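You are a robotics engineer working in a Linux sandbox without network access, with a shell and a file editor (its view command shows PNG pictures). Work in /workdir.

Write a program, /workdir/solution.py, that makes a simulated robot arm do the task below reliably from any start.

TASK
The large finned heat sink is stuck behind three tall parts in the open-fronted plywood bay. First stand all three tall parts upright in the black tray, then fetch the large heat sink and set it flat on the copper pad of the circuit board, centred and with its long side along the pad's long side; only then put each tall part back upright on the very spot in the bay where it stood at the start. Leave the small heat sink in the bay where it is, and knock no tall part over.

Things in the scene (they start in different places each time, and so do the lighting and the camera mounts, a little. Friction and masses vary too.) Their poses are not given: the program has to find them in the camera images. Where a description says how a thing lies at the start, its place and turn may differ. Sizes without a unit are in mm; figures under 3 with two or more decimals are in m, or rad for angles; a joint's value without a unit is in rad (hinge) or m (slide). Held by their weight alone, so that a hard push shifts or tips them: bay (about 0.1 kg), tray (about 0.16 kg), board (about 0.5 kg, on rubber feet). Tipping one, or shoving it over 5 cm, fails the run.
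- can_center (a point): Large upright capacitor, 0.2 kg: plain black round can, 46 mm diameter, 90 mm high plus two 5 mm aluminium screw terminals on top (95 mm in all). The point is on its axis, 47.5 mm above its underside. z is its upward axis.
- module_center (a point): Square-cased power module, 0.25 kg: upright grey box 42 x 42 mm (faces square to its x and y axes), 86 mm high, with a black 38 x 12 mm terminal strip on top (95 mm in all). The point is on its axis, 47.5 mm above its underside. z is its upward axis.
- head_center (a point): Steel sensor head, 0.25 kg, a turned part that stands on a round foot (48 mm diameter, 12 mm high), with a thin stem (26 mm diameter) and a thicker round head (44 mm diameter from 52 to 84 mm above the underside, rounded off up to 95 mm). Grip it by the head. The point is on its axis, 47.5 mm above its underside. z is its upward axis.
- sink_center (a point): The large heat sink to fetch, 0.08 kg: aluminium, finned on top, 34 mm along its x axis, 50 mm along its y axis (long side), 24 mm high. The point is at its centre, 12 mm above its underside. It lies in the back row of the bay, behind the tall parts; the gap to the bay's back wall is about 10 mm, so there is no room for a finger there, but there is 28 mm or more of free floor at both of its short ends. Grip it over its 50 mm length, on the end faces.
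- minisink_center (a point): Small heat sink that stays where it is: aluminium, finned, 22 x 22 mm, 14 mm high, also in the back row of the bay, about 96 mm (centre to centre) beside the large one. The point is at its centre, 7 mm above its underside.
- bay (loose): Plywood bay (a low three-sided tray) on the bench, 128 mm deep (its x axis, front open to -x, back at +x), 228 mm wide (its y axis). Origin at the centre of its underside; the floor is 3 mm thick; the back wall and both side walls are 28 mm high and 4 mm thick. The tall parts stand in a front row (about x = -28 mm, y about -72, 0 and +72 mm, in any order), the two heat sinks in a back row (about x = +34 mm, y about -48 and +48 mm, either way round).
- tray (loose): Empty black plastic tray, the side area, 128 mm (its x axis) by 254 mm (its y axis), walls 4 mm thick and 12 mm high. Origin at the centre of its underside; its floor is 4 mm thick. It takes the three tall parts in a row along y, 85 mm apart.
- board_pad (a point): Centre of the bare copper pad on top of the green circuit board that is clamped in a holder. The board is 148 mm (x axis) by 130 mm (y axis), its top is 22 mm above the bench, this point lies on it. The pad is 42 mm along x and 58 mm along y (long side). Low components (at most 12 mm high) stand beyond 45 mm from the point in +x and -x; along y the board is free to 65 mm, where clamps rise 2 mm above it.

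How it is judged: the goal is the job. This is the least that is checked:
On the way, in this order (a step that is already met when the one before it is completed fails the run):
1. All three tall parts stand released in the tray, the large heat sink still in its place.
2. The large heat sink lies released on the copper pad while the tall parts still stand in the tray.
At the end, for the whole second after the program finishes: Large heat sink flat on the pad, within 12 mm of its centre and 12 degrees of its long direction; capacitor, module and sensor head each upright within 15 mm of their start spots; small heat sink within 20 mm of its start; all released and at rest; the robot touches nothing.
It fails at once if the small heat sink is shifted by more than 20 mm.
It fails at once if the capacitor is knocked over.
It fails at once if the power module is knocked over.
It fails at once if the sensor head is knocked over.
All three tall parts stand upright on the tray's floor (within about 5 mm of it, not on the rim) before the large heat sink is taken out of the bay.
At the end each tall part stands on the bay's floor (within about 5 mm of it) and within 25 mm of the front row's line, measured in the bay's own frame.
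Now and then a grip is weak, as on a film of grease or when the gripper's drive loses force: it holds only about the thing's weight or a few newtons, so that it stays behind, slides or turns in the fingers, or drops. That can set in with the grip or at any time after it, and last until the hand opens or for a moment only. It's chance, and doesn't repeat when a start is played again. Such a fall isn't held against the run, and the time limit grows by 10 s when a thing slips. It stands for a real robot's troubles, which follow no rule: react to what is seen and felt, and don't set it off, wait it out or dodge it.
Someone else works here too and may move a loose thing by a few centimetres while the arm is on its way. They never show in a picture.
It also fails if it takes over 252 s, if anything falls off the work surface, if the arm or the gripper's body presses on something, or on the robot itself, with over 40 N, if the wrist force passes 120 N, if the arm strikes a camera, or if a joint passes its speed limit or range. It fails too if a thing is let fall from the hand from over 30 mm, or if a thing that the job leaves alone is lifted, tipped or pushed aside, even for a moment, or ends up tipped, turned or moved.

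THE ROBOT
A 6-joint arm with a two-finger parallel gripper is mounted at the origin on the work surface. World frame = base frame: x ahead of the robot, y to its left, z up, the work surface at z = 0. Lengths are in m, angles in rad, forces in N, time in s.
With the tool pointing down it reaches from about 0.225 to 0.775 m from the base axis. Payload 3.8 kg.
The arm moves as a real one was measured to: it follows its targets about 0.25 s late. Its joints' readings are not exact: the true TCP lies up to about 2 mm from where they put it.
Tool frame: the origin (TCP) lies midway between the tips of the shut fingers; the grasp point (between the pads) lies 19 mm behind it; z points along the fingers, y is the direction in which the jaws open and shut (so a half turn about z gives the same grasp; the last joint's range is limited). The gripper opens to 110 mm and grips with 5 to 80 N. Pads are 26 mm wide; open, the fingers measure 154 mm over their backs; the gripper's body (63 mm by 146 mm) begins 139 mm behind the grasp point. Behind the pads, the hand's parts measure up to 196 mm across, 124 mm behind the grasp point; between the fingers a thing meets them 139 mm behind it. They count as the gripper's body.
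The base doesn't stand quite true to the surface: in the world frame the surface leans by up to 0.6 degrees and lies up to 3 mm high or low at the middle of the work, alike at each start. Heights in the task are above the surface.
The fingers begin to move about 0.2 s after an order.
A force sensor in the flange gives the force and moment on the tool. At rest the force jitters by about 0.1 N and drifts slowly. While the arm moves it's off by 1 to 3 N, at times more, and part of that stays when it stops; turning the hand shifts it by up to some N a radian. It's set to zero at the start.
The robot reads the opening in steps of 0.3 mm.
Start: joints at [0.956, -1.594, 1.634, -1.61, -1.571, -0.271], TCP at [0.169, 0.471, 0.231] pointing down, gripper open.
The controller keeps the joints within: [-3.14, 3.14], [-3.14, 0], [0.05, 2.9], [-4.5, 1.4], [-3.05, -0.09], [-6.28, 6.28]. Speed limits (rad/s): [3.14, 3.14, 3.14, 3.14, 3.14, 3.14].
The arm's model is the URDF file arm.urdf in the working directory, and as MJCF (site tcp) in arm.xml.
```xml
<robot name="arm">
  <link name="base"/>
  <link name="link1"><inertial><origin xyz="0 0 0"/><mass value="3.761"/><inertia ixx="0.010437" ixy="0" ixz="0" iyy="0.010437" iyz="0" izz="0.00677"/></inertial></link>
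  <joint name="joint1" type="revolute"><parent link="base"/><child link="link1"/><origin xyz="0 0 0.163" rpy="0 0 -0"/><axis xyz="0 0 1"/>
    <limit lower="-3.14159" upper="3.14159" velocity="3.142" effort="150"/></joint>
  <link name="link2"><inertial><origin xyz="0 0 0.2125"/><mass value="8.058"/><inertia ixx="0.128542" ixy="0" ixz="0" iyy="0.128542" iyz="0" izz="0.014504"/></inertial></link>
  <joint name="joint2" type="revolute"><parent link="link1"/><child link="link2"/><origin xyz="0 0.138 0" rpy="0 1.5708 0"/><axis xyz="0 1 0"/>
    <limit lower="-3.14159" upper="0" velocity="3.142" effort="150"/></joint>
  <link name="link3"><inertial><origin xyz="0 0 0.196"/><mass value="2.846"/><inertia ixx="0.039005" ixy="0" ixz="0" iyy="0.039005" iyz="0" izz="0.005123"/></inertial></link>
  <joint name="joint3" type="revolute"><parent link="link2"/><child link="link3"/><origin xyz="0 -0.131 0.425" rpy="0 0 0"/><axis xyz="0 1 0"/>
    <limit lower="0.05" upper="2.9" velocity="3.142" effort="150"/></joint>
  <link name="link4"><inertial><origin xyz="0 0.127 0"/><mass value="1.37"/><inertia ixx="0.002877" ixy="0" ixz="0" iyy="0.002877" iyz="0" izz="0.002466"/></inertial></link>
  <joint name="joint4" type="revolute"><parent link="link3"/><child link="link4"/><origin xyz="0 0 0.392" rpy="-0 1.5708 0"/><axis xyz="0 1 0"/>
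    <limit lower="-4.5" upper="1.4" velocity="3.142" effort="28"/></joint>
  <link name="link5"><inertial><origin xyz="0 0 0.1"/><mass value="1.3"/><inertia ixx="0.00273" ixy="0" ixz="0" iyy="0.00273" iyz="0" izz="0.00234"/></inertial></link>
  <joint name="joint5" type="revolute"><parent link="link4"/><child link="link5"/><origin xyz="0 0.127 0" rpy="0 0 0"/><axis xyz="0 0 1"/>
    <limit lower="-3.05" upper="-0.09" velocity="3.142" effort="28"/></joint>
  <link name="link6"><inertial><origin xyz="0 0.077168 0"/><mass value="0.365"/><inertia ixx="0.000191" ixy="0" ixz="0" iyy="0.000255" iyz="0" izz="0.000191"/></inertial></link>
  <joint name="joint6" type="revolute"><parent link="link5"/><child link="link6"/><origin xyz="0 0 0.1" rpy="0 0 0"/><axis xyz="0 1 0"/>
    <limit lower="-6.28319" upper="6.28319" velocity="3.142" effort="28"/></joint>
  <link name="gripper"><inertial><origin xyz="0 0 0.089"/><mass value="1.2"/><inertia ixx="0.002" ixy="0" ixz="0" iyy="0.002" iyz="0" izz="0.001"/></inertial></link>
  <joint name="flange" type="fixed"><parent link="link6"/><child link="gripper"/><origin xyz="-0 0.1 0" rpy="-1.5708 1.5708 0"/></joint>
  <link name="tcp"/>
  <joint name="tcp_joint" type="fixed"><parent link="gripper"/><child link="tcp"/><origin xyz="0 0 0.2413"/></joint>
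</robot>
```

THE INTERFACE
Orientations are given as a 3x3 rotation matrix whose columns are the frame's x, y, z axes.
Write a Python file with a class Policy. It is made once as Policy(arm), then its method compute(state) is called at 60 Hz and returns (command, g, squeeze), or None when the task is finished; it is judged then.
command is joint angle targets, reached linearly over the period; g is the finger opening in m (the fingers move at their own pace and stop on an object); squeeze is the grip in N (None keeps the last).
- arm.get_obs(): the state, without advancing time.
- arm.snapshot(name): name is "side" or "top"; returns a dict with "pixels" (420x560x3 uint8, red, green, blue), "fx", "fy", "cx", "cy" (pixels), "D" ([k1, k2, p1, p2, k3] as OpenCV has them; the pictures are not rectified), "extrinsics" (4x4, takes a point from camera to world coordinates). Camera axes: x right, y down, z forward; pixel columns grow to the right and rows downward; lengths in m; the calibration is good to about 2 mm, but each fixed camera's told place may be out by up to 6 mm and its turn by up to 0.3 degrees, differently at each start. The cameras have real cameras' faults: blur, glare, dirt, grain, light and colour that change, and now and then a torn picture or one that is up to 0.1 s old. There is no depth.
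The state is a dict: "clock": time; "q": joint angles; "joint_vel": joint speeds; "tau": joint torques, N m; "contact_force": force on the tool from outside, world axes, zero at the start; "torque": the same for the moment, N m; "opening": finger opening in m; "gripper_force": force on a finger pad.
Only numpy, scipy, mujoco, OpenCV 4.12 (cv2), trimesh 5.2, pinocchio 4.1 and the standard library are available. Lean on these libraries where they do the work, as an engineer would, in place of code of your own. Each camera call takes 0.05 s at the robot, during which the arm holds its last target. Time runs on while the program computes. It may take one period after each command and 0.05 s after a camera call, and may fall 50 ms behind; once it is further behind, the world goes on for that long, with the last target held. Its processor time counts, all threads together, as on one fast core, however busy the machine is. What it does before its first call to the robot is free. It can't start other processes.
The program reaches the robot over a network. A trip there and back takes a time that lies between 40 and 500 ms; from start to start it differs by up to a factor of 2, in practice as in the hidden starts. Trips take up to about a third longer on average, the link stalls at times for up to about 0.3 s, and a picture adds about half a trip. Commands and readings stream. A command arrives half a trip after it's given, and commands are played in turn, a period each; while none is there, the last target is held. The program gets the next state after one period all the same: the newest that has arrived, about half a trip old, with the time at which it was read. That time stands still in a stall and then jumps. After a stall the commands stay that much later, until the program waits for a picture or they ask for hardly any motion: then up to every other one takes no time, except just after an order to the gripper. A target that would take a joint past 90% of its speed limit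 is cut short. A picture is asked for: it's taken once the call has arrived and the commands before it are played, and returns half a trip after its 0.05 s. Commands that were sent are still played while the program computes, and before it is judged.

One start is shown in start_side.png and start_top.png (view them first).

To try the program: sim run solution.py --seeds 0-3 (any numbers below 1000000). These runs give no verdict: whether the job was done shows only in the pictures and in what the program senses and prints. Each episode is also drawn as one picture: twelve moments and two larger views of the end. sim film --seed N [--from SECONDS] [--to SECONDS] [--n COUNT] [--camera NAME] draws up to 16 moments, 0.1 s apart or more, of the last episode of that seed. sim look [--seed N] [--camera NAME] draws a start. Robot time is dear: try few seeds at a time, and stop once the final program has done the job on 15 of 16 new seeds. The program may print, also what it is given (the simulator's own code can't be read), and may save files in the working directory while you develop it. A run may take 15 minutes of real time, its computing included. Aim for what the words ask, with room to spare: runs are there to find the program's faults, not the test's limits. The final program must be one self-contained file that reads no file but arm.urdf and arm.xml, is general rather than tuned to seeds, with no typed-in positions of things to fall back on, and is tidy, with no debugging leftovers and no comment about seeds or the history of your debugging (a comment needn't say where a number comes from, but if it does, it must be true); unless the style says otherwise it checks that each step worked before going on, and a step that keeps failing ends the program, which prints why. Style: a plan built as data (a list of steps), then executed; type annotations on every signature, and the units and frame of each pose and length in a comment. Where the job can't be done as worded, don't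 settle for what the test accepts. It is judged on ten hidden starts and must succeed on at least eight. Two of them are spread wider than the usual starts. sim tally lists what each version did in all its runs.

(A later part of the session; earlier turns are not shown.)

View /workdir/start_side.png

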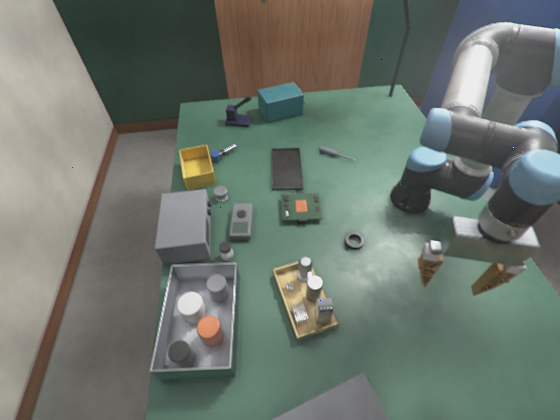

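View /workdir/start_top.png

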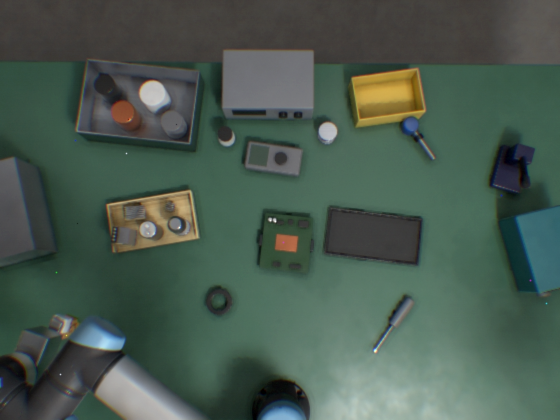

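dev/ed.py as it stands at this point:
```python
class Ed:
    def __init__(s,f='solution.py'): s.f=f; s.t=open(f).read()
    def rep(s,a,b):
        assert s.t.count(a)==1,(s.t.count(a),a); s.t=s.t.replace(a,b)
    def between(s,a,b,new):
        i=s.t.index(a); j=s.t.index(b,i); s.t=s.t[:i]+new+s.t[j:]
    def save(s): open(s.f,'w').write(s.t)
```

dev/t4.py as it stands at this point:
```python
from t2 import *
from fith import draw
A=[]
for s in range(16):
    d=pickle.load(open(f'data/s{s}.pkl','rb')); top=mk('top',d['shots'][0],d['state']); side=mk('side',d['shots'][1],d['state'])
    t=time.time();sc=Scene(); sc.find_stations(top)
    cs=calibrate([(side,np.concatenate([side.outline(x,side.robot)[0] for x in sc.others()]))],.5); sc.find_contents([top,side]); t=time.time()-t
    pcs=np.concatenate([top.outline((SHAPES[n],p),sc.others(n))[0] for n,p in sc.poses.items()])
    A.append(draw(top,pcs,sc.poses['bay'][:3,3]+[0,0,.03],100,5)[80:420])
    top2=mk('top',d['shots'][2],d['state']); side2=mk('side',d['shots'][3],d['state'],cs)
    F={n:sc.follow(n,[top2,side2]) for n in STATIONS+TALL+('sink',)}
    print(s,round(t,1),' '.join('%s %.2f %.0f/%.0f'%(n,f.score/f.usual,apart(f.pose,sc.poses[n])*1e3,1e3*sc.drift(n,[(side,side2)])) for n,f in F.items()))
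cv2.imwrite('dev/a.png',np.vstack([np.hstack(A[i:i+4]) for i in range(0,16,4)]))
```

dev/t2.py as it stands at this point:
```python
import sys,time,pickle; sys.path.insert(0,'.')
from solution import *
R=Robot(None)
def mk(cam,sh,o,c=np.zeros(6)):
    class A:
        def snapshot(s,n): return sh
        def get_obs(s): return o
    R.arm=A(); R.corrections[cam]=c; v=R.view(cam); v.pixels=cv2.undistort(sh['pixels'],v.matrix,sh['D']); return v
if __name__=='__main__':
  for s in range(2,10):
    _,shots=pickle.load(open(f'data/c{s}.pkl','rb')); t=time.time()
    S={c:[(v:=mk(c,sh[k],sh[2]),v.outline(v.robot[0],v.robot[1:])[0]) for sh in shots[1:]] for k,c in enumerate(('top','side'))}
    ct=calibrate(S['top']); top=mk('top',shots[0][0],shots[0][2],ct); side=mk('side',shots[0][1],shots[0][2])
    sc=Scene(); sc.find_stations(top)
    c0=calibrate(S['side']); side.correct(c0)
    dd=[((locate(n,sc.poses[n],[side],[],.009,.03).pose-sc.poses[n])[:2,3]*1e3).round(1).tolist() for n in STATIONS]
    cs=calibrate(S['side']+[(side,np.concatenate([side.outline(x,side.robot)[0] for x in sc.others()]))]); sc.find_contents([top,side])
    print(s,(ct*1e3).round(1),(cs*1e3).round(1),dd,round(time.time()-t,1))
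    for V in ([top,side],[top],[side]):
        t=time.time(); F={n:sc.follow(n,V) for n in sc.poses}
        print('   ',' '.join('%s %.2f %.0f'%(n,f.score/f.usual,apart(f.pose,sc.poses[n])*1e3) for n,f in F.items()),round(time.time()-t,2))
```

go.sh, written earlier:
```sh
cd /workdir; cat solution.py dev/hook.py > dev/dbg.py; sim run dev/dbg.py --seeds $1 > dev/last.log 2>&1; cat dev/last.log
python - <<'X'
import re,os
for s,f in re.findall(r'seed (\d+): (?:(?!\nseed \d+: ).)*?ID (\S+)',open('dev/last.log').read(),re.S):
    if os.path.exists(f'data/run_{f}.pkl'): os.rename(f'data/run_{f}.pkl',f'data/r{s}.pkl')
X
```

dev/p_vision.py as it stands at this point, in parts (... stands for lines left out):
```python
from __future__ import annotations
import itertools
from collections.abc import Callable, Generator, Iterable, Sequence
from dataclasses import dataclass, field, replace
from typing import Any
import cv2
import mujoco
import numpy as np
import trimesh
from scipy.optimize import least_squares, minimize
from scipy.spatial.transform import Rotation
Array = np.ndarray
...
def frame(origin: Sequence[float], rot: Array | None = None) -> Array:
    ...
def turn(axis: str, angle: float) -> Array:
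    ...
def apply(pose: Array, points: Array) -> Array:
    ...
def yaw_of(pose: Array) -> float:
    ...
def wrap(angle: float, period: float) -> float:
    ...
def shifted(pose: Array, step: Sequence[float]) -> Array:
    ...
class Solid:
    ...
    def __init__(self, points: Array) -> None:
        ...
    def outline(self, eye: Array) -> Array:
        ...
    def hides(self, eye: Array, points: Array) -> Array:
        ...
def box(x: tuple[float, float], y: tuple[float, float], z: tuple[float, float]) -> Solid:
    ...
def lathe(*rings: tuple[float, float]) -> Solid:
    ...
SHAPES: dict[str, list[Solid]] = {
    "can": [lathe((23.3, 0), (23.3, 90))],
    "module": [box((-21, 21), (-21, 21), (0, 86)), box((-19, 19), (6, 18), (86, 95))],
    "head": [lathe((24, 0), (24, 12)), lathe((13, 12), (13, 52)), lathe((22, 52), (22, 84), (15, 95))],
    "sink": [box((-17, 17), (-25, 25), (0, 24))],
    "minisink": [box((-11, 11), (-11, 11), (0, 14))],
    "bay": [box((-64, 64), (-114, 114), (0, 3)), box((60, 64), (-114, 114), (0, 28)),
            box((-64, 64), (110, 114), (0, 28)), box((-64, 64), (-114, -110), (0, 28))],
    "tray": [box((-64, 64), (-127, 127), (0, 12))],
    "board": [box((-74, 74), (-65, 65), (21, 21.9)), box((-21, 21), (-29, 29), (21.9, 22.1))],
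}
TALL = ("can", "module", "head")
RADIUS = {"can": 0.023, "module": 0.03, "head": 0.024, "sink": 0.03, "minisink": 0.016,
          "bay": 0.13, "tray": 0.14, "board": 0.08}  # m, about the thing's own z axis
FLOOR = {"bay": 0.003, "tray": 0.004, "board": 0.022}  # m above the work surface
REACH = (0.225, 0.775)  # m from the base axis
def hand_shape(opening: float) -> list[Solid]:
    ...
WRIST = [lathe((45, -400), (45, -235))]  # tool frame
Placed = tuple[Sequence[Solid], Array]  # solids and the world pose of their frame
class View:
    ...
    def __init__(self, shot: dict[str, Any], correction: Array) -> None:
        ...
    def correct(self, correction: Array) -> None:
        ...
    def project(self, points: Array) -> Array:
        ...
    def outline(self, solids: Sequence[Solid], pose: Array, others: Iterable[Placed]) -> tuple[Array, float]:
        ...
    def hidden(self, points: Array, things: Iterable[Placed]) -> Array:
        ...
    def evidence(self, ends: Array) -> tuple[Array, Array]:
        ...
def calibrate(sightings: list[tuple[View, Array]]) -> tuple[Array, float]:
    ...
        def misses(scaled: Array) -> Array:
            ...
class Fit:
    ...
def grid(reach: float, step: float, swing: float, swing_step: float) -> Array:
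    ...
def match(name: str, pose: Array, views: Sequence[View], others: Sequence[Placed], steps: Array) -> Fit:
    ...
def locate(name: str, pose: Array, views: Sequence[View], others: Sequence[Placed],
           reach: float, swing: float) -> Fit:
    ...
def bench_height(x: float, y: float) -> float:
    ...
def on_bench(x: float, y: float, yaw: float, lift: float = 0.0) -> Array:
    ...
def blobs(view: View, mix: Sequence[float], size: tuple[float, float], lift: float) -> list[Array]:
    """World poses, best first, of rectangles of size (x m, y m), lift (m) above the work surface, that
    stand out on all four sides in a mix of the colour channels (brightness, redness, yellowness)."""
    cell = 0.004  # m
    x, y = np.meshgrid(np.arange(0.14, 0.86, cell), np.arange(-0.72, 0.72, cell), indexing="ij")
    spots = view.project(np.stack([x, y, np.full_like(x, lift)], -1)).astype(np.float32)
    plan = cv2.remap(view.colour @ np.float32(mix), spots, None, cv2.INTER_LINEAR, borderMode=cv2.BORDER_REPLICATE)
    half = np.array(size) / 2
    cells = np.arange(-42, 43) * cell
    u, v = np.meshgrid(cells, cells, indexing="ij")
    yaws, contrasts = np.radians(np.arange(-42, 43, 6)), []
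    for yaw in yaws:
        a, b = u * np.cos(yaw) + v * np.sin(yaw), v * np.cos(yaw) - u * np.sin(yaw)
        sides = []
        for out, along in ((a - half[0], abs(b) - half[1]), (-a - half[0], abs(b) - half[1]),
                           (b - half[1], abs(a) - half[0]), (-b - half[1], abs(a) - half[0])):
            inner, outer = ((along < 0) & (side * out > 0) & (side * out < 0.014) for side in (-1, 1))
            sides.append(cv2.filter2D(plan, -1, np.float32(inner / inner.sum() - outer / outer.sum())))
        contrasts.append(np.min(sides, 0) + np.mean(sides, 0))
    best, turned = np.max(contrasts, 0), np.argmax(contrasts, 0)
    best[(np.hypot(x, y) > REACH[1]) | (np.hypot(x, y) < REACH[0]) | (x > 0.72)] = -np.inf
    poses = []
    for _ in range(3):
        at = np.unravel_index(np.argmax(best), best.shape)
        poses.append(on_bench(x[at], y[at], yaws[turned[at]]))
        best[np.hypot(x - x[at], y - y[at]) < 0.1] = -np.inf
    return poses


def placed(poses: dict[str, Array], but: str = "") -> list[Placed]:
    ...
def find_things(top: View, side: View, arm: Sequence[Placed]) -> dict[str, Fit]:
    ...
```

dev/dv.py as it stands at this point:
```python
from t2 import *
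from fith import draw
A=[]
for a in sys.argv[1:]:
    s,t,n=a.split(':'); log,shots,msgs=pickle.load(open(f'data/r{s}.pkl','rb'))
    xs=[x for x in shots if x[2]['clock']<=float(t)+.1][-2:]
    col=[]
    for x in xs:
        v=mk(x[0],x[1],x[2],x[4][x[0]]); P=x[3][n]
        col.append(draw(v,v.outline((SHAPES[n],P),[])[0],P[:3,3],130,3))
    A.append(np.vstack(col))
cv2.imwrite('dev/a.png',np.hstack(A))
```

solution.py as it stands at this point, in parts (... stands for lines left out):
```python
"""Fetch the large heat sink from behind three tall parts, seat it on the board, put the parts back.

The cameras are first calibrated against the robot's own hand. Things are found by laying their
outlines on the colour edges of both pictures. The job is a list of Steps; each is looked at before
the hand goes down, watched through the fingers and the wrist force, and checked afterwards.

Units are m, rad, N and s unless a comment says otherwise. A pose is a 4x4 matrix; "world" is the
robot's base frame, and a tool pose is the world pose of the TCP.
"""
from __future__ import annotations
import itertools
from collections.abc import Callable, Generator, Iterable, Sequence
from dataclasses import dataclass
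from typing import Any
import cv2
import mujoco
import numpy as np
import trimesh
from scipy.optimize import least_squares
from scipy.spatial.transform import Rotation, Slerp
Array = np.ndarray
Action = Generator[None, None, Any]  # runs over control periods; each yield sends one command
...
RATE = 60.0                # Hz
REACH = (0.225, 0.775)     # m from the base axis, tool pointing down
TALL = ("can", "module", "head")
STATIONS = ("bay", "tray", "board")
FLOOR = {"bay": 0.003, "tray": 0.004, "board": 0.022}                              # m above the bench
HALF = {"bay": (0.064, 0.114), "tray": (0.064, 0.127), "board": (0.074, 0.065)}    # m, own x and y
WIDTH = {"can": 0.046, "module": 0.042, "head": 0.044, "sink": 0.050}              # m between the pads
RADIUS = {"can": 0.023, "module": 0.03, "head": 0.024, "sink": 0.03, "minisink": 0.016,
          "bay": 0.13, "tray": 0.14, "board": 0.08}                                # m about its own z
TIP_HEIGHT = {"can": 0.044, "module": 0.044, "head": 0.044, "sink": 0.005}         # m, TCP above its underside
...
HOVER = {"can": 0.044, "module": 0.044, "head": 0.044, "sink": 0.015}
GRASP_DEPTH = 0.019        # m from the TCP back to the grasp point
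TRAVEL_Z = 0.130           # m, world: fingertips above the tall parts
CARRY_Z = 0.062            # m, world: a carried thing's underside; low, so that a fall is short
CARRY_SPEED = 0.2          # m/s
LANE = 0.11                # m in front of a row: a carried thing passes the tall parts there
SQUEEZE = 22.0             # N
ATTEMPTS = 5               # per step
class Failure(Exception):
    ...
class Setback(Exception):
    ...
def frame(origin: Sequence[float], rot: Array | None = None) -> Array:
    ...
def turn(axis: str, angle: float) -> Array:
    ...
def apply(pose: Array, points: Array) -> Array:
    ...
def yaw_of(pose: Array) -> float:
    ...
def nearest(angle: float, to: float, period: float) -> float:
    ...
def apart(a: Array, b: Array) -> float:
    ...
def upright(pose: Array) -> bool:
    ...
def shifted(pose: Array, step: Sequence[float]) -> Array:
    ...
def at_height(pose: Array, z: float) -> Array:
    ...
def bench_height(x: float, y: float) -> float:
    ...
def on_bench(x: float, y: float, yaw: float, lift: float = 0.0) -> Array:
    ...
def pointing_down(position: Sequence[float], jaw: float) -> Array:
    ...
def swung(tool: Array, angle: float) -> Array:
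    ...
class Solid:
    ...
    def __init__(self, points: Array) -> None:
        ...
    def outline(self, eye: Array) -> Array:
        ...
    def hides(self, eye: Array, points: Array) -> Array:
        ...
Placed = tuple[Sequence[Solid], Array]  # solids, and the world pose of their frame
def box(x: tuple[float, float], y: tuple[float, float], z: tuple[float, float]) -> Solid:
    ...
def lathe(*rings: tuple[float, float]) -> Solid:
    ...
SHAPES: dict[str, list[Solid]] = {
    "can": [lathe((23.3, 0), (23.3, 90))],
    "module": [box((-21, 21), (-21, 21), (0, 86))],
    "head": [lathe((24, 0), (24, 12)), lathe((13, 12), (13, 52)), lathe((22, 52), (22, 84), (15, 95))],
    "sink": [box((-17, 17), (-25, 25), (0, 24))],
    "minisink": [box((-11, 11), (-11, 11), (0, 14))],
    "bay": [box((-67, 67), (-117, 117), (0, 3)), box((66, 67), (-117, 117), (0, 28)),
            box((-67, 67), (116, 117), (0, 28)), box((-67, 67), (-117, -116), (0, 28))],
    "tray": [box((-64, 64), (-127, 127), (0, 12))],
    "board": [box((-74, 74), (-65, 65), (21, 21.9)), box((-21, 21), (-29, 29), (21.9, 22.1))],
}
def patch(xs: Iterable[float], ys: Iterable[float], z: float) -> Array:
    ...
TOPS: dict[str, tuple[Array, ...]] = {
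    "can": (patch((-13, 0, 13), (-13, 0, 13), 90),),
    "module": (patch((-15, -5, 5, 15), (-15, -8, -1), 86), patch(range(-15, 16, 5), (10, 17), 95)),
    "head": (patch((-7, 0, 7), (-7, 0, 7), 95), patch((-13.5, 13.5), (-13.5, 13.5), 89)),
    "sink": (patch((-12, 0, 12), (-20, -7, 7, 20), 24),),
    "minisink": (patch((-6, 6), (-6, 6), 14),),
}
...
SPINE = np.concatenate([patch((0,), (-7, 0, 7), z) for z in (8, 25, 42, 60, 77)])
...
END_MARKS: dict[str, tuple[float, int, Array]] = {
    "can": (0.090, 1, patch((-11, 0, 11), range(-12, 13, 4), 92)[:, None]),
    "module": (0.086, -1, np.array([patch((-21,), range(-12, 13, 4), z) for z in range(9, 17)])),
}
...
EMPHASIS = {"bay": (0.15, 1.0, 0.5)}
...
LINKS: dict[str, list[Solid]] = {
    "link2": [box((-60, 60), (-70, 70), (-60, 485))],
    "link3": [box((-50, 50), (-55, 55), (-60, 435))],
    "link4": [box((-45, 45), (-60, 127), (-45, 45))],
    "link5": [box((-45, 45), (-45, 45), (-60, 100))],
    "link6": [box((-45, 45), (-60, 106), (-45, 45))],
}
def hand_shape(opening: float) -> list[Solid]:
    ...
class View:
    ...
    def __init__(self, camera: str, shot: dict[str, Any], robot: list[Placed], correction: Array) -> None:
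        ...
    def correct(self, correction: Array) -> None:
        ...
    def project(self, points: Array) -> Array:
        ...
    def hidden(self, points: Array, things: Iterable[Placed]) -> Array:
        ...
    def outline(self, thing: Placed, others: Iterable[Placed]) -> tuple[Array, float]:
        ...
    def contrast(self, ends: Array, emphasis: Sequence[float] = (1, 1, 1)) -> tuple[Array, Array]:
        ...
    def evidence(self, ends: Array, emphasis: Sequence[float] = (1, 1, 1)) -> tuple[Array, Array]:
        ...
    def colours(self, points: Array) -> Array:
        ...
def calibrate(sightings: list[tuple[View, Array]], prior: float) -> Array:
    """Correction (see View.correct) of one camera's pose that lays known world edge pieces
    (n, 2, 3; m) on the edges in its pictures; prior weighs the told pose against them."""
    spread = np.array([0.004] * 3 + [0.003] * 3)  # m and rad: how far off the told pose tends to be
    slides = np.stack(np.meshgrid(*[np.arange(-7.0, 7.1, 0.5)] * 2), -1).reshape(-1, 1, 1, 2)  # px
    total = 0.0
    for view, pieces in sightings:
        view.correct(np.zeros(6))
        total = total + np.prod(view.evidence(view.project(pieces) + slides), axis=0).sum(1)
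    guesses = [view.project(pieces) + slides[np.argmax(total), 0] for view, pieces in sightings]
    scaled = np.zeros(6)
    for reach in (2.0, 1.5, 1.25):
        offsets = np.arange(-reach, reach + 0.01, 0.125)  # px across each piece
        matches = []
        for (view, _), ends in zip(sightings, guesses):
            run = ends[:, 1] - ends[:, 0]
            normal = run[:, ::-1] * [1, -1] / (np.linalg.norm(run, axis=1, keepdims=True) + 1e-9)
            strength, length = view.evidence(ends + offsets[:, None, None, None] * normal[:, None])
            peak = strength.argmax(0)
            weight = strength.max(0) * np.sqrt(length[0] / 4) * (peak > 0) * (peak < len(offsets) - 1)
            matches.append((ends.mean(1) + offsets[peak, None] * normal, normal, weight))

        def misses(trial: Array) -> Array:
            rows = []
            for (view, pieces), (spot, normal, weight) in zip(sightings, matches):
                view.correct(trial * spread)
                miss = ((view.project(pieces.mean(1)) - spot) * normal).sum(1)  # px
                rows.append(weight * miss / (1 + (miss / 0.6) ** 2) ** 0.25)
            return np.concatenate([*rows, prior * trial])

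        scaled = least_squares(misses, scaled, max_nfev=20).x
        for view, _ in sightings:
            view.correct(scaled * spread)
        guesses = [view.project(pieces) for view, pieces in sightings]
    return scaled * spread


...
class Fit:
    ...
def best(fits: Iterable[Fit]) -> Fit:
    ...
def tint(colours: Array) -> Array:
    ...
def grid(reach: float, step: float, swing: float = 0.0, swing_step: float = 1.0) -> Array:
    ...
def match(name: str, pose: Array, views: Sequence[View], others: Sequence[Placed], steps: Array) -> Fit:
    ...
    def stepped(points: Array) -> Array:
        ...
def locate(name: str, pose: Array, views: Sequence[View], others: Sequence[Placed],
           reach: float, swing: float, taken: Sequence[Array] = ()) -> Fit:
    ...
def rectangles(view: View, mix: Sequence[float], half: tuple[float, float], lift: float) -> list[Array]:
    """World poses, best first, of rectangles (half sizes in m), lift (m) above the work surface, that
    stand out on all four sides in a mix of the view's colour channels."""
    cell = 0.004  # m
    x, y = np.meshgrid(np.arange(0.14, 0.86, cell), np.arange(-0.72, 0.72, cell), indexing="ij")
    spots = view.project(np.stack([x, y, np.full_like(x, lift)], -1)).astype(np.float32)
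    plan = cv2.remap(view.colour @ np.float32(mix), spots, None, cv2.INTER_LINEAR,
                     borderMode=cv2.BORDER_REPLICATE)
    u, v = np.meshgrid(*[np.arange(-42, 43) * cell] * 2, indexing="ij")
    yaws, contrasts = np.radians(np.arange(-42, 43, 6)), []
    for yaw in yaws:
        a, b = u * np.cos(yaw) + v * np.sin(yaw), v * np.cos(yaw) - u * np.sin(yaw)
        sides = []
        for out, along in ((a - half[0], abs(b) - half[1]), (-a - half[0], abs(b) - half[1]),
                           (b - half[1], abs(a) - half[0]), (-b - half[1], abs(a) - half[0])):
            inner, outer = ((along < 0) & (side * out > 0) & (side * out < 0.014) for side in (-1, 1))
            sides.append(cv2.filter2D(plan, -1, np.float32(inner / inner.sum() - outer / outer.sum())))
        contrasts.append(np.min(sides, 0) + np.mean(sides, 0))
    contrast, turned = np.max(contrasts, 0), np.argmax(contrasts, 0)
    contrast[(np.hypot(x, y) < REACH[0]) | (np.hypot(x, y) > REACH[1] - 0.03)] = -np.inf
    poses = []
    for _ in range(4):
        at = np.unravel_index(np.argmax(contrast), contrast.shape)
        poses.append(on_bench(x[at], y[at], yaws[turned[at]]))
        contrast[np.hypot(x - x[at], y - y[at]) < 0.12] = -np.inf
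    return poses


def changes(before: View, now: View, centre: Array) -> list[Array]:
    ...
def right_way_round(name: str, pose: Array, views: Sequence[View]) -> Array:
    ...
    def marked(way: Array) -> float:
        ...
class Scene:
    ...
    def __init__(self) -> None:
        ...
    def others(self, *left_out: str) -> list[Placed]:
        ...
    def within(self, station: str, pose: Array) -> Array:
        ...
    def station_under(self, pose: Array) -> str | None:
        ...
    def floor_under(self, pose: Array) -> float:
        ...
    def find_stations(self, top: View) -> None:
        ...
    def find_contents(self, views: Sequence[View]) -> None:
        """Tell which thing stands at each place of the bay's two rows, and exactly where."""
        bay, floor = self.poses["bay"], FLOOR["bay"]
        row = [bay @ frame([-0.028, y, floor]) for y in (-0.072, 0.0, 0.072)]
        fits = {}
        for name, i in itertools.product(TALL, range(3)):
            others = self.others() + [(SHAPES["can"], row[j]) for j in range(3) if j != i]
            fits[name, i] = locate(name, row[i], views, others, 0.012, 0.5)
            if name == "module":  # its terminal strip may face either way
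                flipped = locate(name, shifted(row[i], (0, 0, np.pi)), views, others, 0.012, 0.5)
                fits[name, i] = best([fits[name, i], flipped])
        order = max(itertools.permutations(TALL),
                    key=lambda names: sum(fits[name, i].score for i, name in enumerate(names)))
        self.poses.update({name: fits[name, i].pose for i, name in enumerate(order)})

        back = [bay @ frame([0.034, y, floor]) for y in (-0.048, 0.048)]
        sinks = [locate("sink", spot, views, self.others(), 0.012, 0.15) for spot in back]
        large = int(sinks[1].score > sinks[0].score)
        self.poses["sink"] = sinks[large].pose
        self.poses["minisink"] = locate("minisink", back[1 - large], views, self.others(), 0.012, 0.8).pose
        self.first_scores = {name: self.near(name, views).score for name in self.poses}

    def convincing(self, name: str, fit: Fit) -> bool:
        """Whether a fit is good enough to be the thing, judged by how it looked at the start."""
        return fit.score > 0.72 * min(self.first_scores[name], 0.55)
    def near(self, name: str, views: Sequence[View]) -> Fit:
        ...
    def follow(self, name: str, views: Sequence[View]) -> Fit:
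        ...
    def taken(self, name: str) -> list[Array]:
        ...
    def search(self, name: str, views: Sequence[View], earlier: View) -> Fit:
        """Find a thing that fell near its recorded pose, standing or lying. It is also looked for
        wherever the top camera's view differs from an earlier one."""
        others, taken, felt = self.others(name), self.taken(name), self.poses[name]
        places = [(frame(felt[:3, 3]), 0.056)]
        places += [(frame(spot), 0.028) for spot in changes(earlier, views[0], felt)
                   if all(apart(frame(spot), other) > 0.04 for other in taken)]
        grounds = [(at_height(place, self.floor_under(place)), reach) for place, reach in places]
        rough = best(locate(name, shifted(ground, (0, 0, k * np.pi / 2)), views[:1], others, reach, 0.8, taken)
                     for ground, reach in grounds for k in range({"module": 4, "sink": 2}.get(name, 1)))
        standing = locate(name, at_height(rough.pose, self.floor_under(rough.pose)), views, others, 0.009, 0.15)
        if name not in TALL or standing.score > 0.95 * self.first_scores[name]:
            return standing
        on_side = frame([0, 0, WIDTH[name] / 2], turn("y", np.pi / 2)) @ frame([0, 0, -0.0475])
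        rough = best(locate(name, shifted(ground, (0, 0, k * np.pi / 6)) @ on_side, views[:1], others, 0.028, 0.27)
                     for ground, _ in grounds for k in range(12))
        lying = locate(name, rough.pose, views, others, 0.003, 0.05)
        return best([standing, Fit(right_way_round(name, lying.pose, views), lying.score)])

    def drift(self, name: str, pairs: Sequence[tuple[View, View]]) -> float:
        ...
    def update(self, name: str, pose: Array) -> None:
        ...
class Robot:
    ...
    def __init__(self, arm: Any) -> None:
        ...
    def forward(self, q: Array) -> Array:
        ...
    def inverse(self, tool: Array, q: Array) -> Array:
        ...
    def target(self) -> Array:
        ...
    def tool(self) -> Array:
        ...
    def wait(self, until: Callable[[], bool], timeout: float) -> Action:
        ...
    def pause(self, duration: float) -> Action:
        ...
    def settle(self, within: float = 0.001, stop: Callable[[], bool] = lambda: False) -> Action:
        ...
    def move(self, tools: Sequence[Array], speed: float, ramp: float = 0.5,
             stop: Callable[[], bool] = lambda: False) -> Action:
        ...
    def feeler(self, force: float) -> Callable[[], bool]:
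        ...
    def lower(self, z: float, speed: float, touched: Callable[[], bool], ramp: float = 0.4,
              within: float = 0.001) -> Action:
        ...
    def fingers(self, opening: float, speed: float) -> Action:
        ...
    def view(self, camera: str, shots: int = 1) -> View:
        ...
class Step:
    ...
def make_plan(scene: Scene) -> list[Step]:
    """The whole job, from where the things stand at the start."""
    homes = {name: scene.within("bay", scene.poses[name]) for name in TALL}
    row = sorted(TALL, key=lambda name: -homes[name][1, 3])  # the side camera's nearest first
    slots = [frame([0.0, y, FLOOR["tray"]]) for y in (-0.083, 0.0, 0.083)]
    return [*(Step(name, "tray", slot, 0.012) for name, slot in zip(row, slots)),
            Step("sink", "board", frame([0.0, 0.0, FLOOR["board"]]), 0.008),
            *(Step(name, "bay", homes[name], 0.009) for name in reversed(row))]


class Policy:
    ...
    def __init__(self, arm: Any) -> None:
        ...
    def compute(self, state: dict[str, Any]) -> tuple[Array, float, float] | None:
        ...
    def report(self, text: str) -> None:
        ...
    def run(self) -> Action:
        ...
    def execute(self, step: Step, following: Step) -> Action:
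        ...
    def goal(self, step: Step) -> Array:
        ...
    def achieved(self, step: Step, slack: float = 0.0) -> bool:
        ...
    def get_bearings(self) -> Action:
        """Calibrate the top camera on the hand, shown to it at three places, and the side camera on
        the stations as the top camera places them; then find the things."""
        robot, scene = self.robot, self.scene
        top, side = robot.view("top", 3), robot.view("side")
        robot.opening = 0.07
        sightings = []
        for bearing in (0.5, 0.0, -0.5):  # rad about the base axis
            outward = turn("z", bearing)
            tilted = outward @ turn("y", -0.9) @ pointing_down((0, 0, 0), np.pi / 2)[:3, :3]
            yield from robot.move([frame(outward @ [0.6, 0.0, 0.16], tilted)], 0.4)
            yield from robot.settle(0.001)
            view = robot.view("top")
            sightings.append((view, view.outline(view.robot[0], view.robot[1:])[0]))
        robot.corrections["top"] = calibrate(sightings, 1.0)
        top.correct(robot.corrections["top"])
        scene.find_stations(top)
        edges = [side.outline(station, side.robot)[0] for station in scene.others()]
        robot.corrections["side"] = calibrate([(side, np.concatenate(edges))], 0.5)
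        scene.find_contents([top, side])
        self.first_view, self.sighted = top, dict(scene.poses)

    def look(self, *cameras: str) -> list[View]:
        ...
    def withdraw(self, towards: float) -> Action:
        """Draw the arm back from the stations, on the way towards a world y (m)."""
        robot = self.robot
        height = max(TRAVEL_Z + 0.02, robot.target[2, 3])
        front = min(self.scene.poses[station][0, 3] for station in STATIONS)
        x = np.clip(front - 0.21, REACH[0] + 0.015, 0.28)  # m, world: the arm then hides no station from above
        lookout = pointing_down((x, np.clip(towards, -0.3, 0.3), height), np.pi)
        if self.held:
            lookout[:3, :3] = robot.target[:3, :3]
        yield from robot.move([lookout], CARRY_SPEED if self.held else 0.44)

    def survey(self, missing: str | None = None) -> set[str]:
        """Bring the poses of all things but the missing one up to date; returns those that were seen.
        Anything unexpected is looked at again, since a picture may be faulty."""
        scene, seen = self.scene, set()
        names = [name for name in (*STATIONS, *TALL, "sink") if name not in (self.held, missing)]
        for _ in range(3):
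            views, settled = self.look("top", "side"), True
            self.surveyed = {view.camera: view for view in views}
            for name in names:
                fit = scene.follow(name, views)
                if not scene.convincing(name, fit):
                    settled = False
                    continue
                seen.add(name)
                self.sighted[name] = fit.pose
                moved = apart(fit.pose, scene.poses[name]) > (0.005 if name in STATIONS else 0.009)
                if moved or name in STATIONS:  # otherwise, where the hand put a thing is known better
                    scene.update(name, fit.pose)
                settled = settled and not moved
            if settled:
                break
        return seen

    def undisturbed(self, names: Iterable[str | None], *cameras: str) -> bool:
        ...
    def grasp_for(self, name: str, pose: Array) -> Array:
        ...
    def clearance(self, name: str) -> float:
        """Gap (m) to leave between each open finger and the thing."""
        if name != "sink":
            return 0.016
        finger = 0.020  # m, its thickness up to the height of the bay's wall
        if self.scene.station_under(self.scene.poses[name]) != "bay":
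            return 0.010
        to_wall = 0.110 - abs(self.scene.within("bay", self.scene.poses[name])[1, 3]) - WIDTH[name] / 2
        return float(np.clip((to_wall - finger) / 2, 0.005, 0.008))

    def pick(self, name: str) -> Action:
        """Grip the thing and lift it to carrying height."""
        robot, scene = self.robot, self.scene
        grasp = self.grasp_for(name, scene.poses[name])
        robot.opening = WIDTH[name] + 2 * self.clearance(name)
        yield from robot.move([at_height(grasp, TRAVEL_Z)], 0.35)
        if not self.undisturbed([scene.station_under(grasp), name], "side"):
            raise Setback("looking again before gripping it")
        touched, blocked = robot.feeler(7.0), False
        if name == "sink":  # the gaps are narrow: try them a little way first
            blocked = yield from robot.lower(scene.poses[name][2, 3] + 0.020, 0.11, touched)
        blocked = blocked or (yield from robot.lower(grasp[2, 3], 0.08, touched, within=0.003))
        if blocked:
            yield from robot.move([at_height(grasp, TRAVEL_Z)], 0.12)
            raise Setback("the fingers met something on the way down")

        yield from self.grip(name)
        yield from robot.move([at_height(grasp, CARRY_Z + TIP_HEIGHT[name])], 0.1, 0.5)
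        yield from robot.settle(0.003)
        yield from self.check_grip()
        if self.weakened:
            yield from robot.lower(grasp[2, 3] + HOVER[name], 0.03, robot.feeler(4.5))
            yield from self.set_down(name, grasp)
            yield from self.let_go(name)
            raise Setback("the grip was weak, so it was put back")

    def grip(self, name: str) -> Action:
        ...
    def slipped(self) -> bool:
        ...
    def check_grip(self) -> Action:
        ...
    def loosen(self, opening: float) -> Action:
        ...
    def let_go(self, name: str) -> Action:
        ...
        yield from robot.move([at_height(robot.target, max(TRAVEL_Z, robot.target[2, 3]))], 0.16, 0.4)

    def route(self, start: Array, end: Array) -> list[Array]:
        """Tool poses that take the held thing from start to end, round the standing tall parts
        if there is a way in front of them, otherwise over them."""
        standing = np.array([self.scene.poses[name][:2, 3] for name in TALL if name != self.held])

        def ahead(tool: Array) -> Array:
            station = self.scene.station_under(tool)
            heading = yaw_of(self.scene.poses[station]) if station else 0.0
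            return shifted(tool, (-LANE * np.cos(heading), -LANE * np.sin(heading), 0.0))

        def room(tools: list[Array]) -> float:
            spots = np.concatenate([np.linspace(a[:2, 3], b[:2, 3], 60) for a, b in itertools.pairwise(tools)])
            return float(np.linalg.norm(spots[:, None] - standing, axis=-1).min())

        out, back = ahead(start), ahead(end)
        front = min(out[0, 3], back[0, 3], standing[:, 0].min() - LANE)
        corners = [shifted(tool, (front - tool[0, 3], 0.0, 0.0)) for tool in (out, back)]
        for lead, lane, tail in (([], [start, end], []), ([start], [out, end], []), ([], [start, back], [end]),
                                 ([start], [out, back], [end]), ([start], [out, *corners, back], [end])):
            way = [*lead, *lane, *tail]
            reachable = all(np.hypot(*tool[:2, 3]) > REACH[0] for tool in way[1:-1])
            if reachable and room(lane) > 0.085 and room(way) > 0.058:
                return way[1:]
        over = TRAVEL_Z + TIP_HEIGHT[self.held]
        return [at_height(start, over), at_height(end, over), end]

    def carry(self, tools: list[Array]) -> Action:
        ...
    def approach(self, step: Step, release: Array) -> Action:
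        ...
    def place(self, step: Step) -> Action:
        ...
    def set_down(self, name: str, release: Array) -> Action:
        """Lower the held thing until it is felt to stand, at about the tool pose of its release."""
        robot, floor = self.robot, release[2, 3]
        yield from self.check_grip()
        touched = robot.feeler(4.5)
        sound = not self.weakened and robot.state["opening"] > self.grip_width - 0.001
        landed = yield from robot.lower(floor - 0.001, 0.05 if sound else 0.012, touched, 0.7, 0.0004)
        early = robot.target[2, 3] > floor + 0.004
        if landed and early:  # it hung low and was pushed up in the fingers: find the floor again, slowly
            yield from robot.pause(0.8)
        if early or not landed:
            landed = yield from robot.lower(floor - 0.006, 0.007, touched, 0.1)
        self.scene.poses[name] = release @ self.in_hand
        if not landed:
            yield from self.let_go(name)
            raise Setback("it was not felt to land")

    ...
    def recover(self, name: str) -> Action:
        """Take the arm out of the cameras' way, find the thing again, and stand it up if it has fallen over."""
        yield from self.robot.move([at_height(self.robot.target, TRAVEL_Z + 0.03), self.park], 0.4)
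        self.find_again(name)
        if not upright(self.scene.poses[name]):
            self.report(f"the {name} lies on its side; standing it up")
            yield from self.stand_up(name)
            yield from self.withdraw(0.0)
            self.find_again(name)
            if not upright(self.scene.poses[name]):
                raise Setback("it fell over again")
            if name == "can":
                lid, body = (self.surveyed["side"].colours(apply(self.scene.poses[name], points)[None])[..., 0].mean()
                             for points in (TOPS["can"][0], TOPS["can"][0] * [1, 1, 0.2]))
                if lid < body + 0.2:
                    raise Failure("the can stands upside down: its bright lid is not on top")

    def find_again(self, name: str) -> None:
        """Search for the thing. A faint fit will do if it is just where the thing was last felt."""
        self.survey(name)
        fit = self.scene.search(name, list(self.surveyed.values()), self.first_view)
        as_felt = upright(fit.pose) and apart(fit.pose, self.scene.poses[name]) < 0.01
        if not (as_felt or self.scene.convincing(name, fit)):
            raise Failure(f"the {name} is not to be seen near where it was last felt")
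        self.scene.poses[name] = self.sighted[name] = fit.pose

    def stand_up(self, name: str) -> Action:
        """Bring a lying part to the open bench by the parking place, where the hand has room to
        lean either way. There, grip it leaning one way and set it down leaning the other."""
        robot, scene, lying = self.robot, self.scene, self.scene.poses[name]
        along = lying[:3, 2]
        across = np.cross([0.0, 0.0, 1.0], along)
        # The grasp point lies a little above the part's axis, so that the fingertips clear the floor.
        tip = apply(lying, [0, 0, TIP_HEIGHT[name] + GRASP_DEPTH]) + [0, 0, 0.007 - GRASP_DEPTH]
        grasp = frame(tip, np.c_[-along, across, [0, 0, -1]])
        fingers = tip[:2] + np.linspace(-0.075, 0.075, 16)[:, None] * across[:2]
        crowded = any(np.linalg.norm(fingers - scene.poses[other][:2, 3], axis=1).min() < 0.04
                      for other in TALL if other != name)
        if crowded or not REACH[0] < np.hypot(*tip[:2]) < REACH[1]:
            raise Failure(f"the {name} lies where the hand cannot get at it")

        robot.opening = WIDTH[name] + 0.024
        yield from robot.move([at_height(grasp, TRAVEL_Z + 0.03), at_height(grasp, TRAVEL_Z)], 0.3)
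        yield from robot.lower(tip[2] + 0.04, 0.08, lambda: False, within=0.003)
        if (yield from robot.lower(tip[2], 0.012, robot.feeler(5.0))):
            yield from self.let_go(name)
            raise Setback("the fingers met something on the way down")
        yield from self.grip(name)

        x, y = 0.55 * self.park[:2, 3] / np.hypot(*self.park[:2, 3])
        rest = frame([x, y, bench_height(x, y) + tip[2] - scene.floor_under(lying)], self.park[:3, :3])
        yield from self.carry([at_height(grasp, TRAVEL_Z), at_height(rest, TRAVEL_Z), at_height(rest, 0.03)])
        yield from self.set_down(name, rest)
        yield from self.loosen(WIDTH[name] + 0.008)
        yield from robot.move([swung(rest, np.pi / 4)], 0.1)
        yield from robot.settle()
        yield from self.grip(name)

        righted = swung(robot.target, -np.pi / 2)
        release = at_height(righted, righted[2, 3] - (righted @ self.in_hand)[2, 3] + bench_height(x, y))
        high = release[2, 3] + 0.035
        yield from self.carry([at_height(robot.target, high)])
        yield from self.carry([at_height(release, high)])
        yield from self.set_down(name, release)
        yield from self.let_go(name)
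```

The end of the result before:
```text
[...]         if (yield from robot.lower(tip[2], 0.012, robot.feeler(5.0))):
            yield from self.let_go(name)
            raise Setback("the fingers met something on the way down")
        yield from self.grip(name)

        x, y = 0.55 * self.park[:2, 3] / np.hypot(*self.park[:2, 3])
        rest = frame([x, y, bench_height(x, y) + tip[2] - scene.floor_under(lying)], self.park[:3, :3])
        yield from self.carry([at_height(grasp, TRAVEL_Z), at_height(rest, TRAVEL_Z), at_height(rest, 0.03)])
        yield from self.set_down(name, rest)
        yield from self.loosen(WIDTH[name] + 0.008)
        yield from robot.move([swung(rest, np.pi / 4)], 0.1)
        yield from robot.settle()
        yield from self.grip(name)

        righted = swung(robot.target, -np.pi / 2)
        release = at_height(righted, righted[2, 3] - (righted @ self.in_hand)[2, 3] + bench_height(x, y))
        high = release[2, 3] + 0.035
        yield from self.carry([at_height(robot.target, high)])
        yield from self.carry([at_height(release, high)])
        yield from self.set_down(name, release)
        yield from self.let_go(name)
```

```bash
cd /workdir; python - <<'E'
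import sys; sys.path.insert(0,'dev')
from ed import Ed
e=Ed(); rep,between=e.rep,e.between
between("The cameras are first","Units are","""The top camera is first calibrated against the robot's own hand. Things are found by laying their
outlines on the colour edges of the pictures. The job is a list of Steps; each is looked at before
the hand goes down, watched through the fingers and the wrist force, and checked afterwards. A thing
that slips from the hand is searched for, stood up if need be, and taken again.

""")
rep('np.arange(-7.0, 7.1, 0.5)','np.arange(-8.0, 8.1, 0.5)')
rep('> REACH[1] - 0.03)','> REACH[1])')
rep('''for y in (-0.072, 0.0, 0.072)]''','''for y in (-0.072, 0.0, 0.072)]  # world, from m in the bay's frame''')
rep('''for y in (-0.048, 0.048)]''','''for y in (-0.048, 0.048)]  # world, from m in the bay's frame''')
e.t=e.t.replace('others, 0.012, 0.5)','others, 0.012, 0.6)')
rep('self.others(), 0.012, 0.15) for spot','self.others(), 0.012, 0.25) for spot')
rep('''.score for name in self.poses}
''','''.score for name in self.poses}
        faint = [name for name, score in self.first_scores.items() if score < 0.2 and name != "minisink"]
        if faint:
            raise Failure(f"not recognised in the pictures: {', '.join(faint)}")
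''')
rep('''        yield from robot.settle(0.003)
        yield from self.check_grip()
''','''        yield from robot.settle(0.003)
        if self.weakened:  # if it stayed behind, the fingers need a moment to shut over it
            yield from robot.wait(self.slipped, 0.3)
        yield from self.check_grip()
''')
rep('''for y in (-0.083, 0.0, 0.083)]''','''for y in (-0.083, 0.0, 0.083)]  # m, tray frame''')
rep('''homes = {name: scene.within("bay", scene.poses[name]) for name in TALL}''','''homes = {name: scene.within("bay", scene.poses[name]) for name in TALL}  # bay frame''')
rep('''[0.6, 0.0, 0.16], tilted)], 0.4)''','''[0.6, 0.0, 0.16], tilted)], 0.4)  # m out and up''')
rep('''        height = max(TRAVEL_Z + 0.02, robot.target[2, 3])
''','''        height = max(TRAVEL_Z + 0.02, robot.target[2, 3])  # m, world
''')
rep('for station in STATIONS)\n        x =','for station in STATIONS)  # m, world x\n        x =')
rep('else 0.009)\n','else 0.009)  # m\n')
rep('> 0.008]','> 0.008]  # m')
rep('''- WIDTH[name] / 2
        return''','''- WIDTH[name] / 2  # m, bay y
        return''')
rep('''        def ahead(tool: Array) -> Array:
''','''        def ahead(tool: Array) -> Array:
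            """The tool pose drawn out of its row, into the lane."""
''')
rep('''        def room(tools: list[Array]) -> float:
''','''        def room(tools: list[Array]) -> float:
            """The least horizontal distance (m) from a way through tool poses to a standing part's axis."""
''')
rep('''for name in TALL if name != self.held])''','''for name in TALL if name != self.held])  # m, world''')
rep('''standing[:, 0].min() - LANE)''','''standing[:, 0].min() - LANE)  # m, world x''')
rep('''over = TRAVEL_Z + TIP_HEIGHT[self.held]''','''over = TRAVEL_Z + TIP_HEIGHT[self.held]  # m, world z''')
rep('robot, floor = self.robot, release[2, 3]','robot, floor = self.robot, release[2, 3]  # m, world z of the TCP when the thing stands')
rep("[0, 0, 0.007 - GRASP_DEPTH]","[0, 0, 0.007 - GRASP_DEPTH]  # m, world")
rep("* across[:2]\n","* across[:2]  # m, world: the hand's span\n")
rep("np.hypot(*self.park[:2, 3])\n","np.hypot(*self.park[:2, 3])  # m, world\n")
rep("high = release[2, 3] + 0.035","high = release[2, 3] + 0.035  # m, world z: the part swings clear of the bench")
rep('''        places = [(frame(felt[:3, 3]), 0.056)]''','''        places = [(frame(felt[:3, 3]), 0.056)]  # world pose, and the reach (m) around it''')
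rep('''frame([0, 0, -0.0475])
''','''frame([0, 0, -0.0475])  # in a ground pose
''')
between('            if name == "can":\n                lid','    def find_again','''            if name == "can" and not self.lid_on_top():
                raise Failure("the can stands upside down")

    def lid_on_top(self) -> bool:
        """Whether the side camera sees the standing can's top brighter than its black body."""
        lid, body = (self.surveyed["side"].colours(apply(self.scene.poses["can"], points)[None])[..., 0].mean()
                     for points in (TOPS["can"][0], TOPS["can"][0] * [1, 1, 0.2]))
        return bool(lid > body + 0.2)

''')
e.save()
E
awk 'length>120 {print FILENAME": "FNR}' solution.py; grep -o '^ *def [a-z_]*' solution.py | sort | uniq -d
python - <<'E'
import ast
t=ast.parse(open('/workdir/solution.py').read())
print([n.name for n in ast.walk(t) if isinstance(n,ast.FunctionDef) and (n.returns is None or any(a.annotation is None and a.arg!='self' for a in n.args.args))])
E
OMP_NUM_THREADS=1 python dev/t4.py | awk '{print $1,$2,$13,$14,$16,$17}' | tr '\n' '|'
bash dev/go.sh 13-14 dev/drop.py
```

```text
    def __init__
    def outline
[]
seed 13: ran (213.67 s, 12.9 s of it while the program computed)
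  peaks (forces smoothed over 0.04 s; joint_speed as a share of its limit): {'wrist_N': 18.68, 'joint_speed': 0.73}; upsets: ['tray was moved 32 mm at 8.3 s']
  printed:
    ID 1799224207_16802
    FORCED DROP 23.2 head [ 0.492 -0.006  0.106]
    [ 26.1 s] head: it slipped out of the fingers
    [ 51.0 s] the head is seen 2.2 mm from its spot on the tray
    FORCED DROP 59.3 module [ 0.378 -0.176  0.106]
    [ 62.3 s] module: it slipped out of the fingers
    [ 66.3 s] the module lies on its side; standing it up
    [124.4 s] the module is seen 2.2 mm from its spot on the tray
    FORCED DROP 133.2 can [ 0.36  -0.314  0.106]
    [135.8 s] can: it slipped out of the fingers
    [139.5 s] the can lies on its side; standing it up
    [196.3 s] the can is seen 2.1 mm from its spot on the tray
    FORCED DROP 205.7 sink [ 0.56  -0.104  0.067]
    [208.3 s] sink: it slipped out of the fingers
    [211.4 s] stopped: the sink is not to be seen near where it was last felt
seed 14: ran (107.22 s, 6.82 s of it while the program computed)
  peaks (forces smoothed over 0.04 s; joint_speed as a share of its limit): {'wrist_N': 11.71, 'joint_speed': 0.56}
  printed:
    ID 1799224207_16803
    FORCED DROP 20.9 can [ 0.433 -0.15   0.106]
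    [ 23.7 s] can: it slipped out of the fingers
    [ 42.2 s] the can is seen 1.3 mm from its spot on the tray
    FORCED DROP 49.8 module [ 0.39  -0.274  0.106]
    [ 52.2 s] module: it slipped out of the fingers
    [ 65.3 s] module: the fingers shut to 30 mm
    [ 78.5 s] module: the fingers shut to 30 mm
    [ 92.3 s] module: the fingers shut to 30 mm
    [105.6 s] module: the fingers shut to 30 mm
    [105.6 s] stopped: the module could not be brought to the tray in 5 attempts
seed 13 drawn, picture: /workdir/pics/film_52_13.png
seed 14 drawn, picture: /workdir/pics/film_52_14.png
2 run
Traceback (most recent call last):
  File "/workdir/dev/t4.py", line 12, in <module>
    print(s,round(t,1),' '.join('%s %.2f %.0f/%.0f'%(n,f.score/f.usual,apart(f.pose,sc.poses[n])*1e3,1e3*sc.drift(n,[(side,side2)])) for n,f in F.items()))
                       ~~~~~~~~^^^^^^^^^^^^^^^^^^^^^^^^^^^^^^^^^^^^^^^^^^^^^^^^^^^^^^^^^^^^^^^^^^^^^^^^^^^^^^^^^^^^^^^^^^^^^^^^^^^^^^^^^^^^^^^^^^^^^^^^^^^
  File "/workdir/dev/t4.py", line 12, in <genexpr>
    print(s,round(t,1),' '.join('%s %.2f %.0f/%.0f'%(n,f.score/f.usual,apart(f.pose,sc.poses[n])*1e3,1e3*sc.drift(n,[(side,side2)])) for n,f in F.items()))
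                                                               ^^^^^^^
AttributeError: 'Fit' object has no attribute 'usual'
```

```bash
cd /workdir; cp data/r13.pkl data/r713.pkl; cp data/r14.pkl data/r714.pkl; sed -i 's/f.score\/f.usual/f.score/' dev/t4.py; python dev/dv.py 13:211.4:sink 14:55.5:module 14:69:module; python - <<'E'
import sys; sys.path.insert(0,'dev')
from t2 import *
for s,t,n in ((713,211.4,'sink'),(714,55.5,'module')):
    log,shots,msgs=pickle.load(open(f'data/r{s}.pkl','rb')); xs=[x for x in shots if x[2]['clock']<=t+.1][-2:]
    V=[mk(x[0],x[1],x[2],x[4][x[0]]) for x in xs]; first=mk('top',shots[0][1],shots[0][2],xs[0][4]['top'])
    sc=Scene(); sc.poses=dict(xs[0][3])
    for fs in (.49,.9):
        sc.first_scores={n:fs}; f=sc.search(n,V,first); print(f.score,f.pose[:3,3],upright(f.pose),sc.poses[n][:3,3])
    print(np.round(changes(first,V[0],sc.poses[n]),3)); print([m for m in msgs if n in m][:1])
E
```

View /workdir/dev/a.png

```text
0.273805992827039 [0.49138538 0.01289183 0.00486883] True [0.55788538 0.08439183 0.00229008]
0.273805992827039 [0.49138538 0.01289183 0.00486883] True [0.55788538 0.08439183 0.00229008]
[[ 0.51  -0.018  0.03 ]
 [ 0.504 -0.078  0.03 ]
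 [ 0.57  -0.012  0.03 ]
 [ 0.498 -0.156  0.03 ]
 [ 0.558 -0.138  0.03 ]
 [ 0.492 -0.216  0.03 ]]
['14.3 sink sc 0.54 r 1.01 d [0. 0.] cpu 0.02']
0.4824406274471583 [ 0.41237357 -0.21736653  0.00086215] True [ 0.38837357 -0.09536653  0.00123715]
0.640419845289437 [ 0.41037357 -0.19386653  0.02175415] False [ 0.38837357 -0.09536653  0.00123715]
[[ 0.508 -0.065  0.03 ]
 [ 0.478 -0.275  0.03 ]
 [ 0.388 -0.233  0.03 ]
 [ 0.472 -0.209  0.03 ]
 [ 0.358 -0.143  0.03 ]
 [ 0.418 -0.287  0.03 ]]
['13.0 module sc 0.48 r 0.98 d [ 0.  -0.5] cpu 0.02']
```

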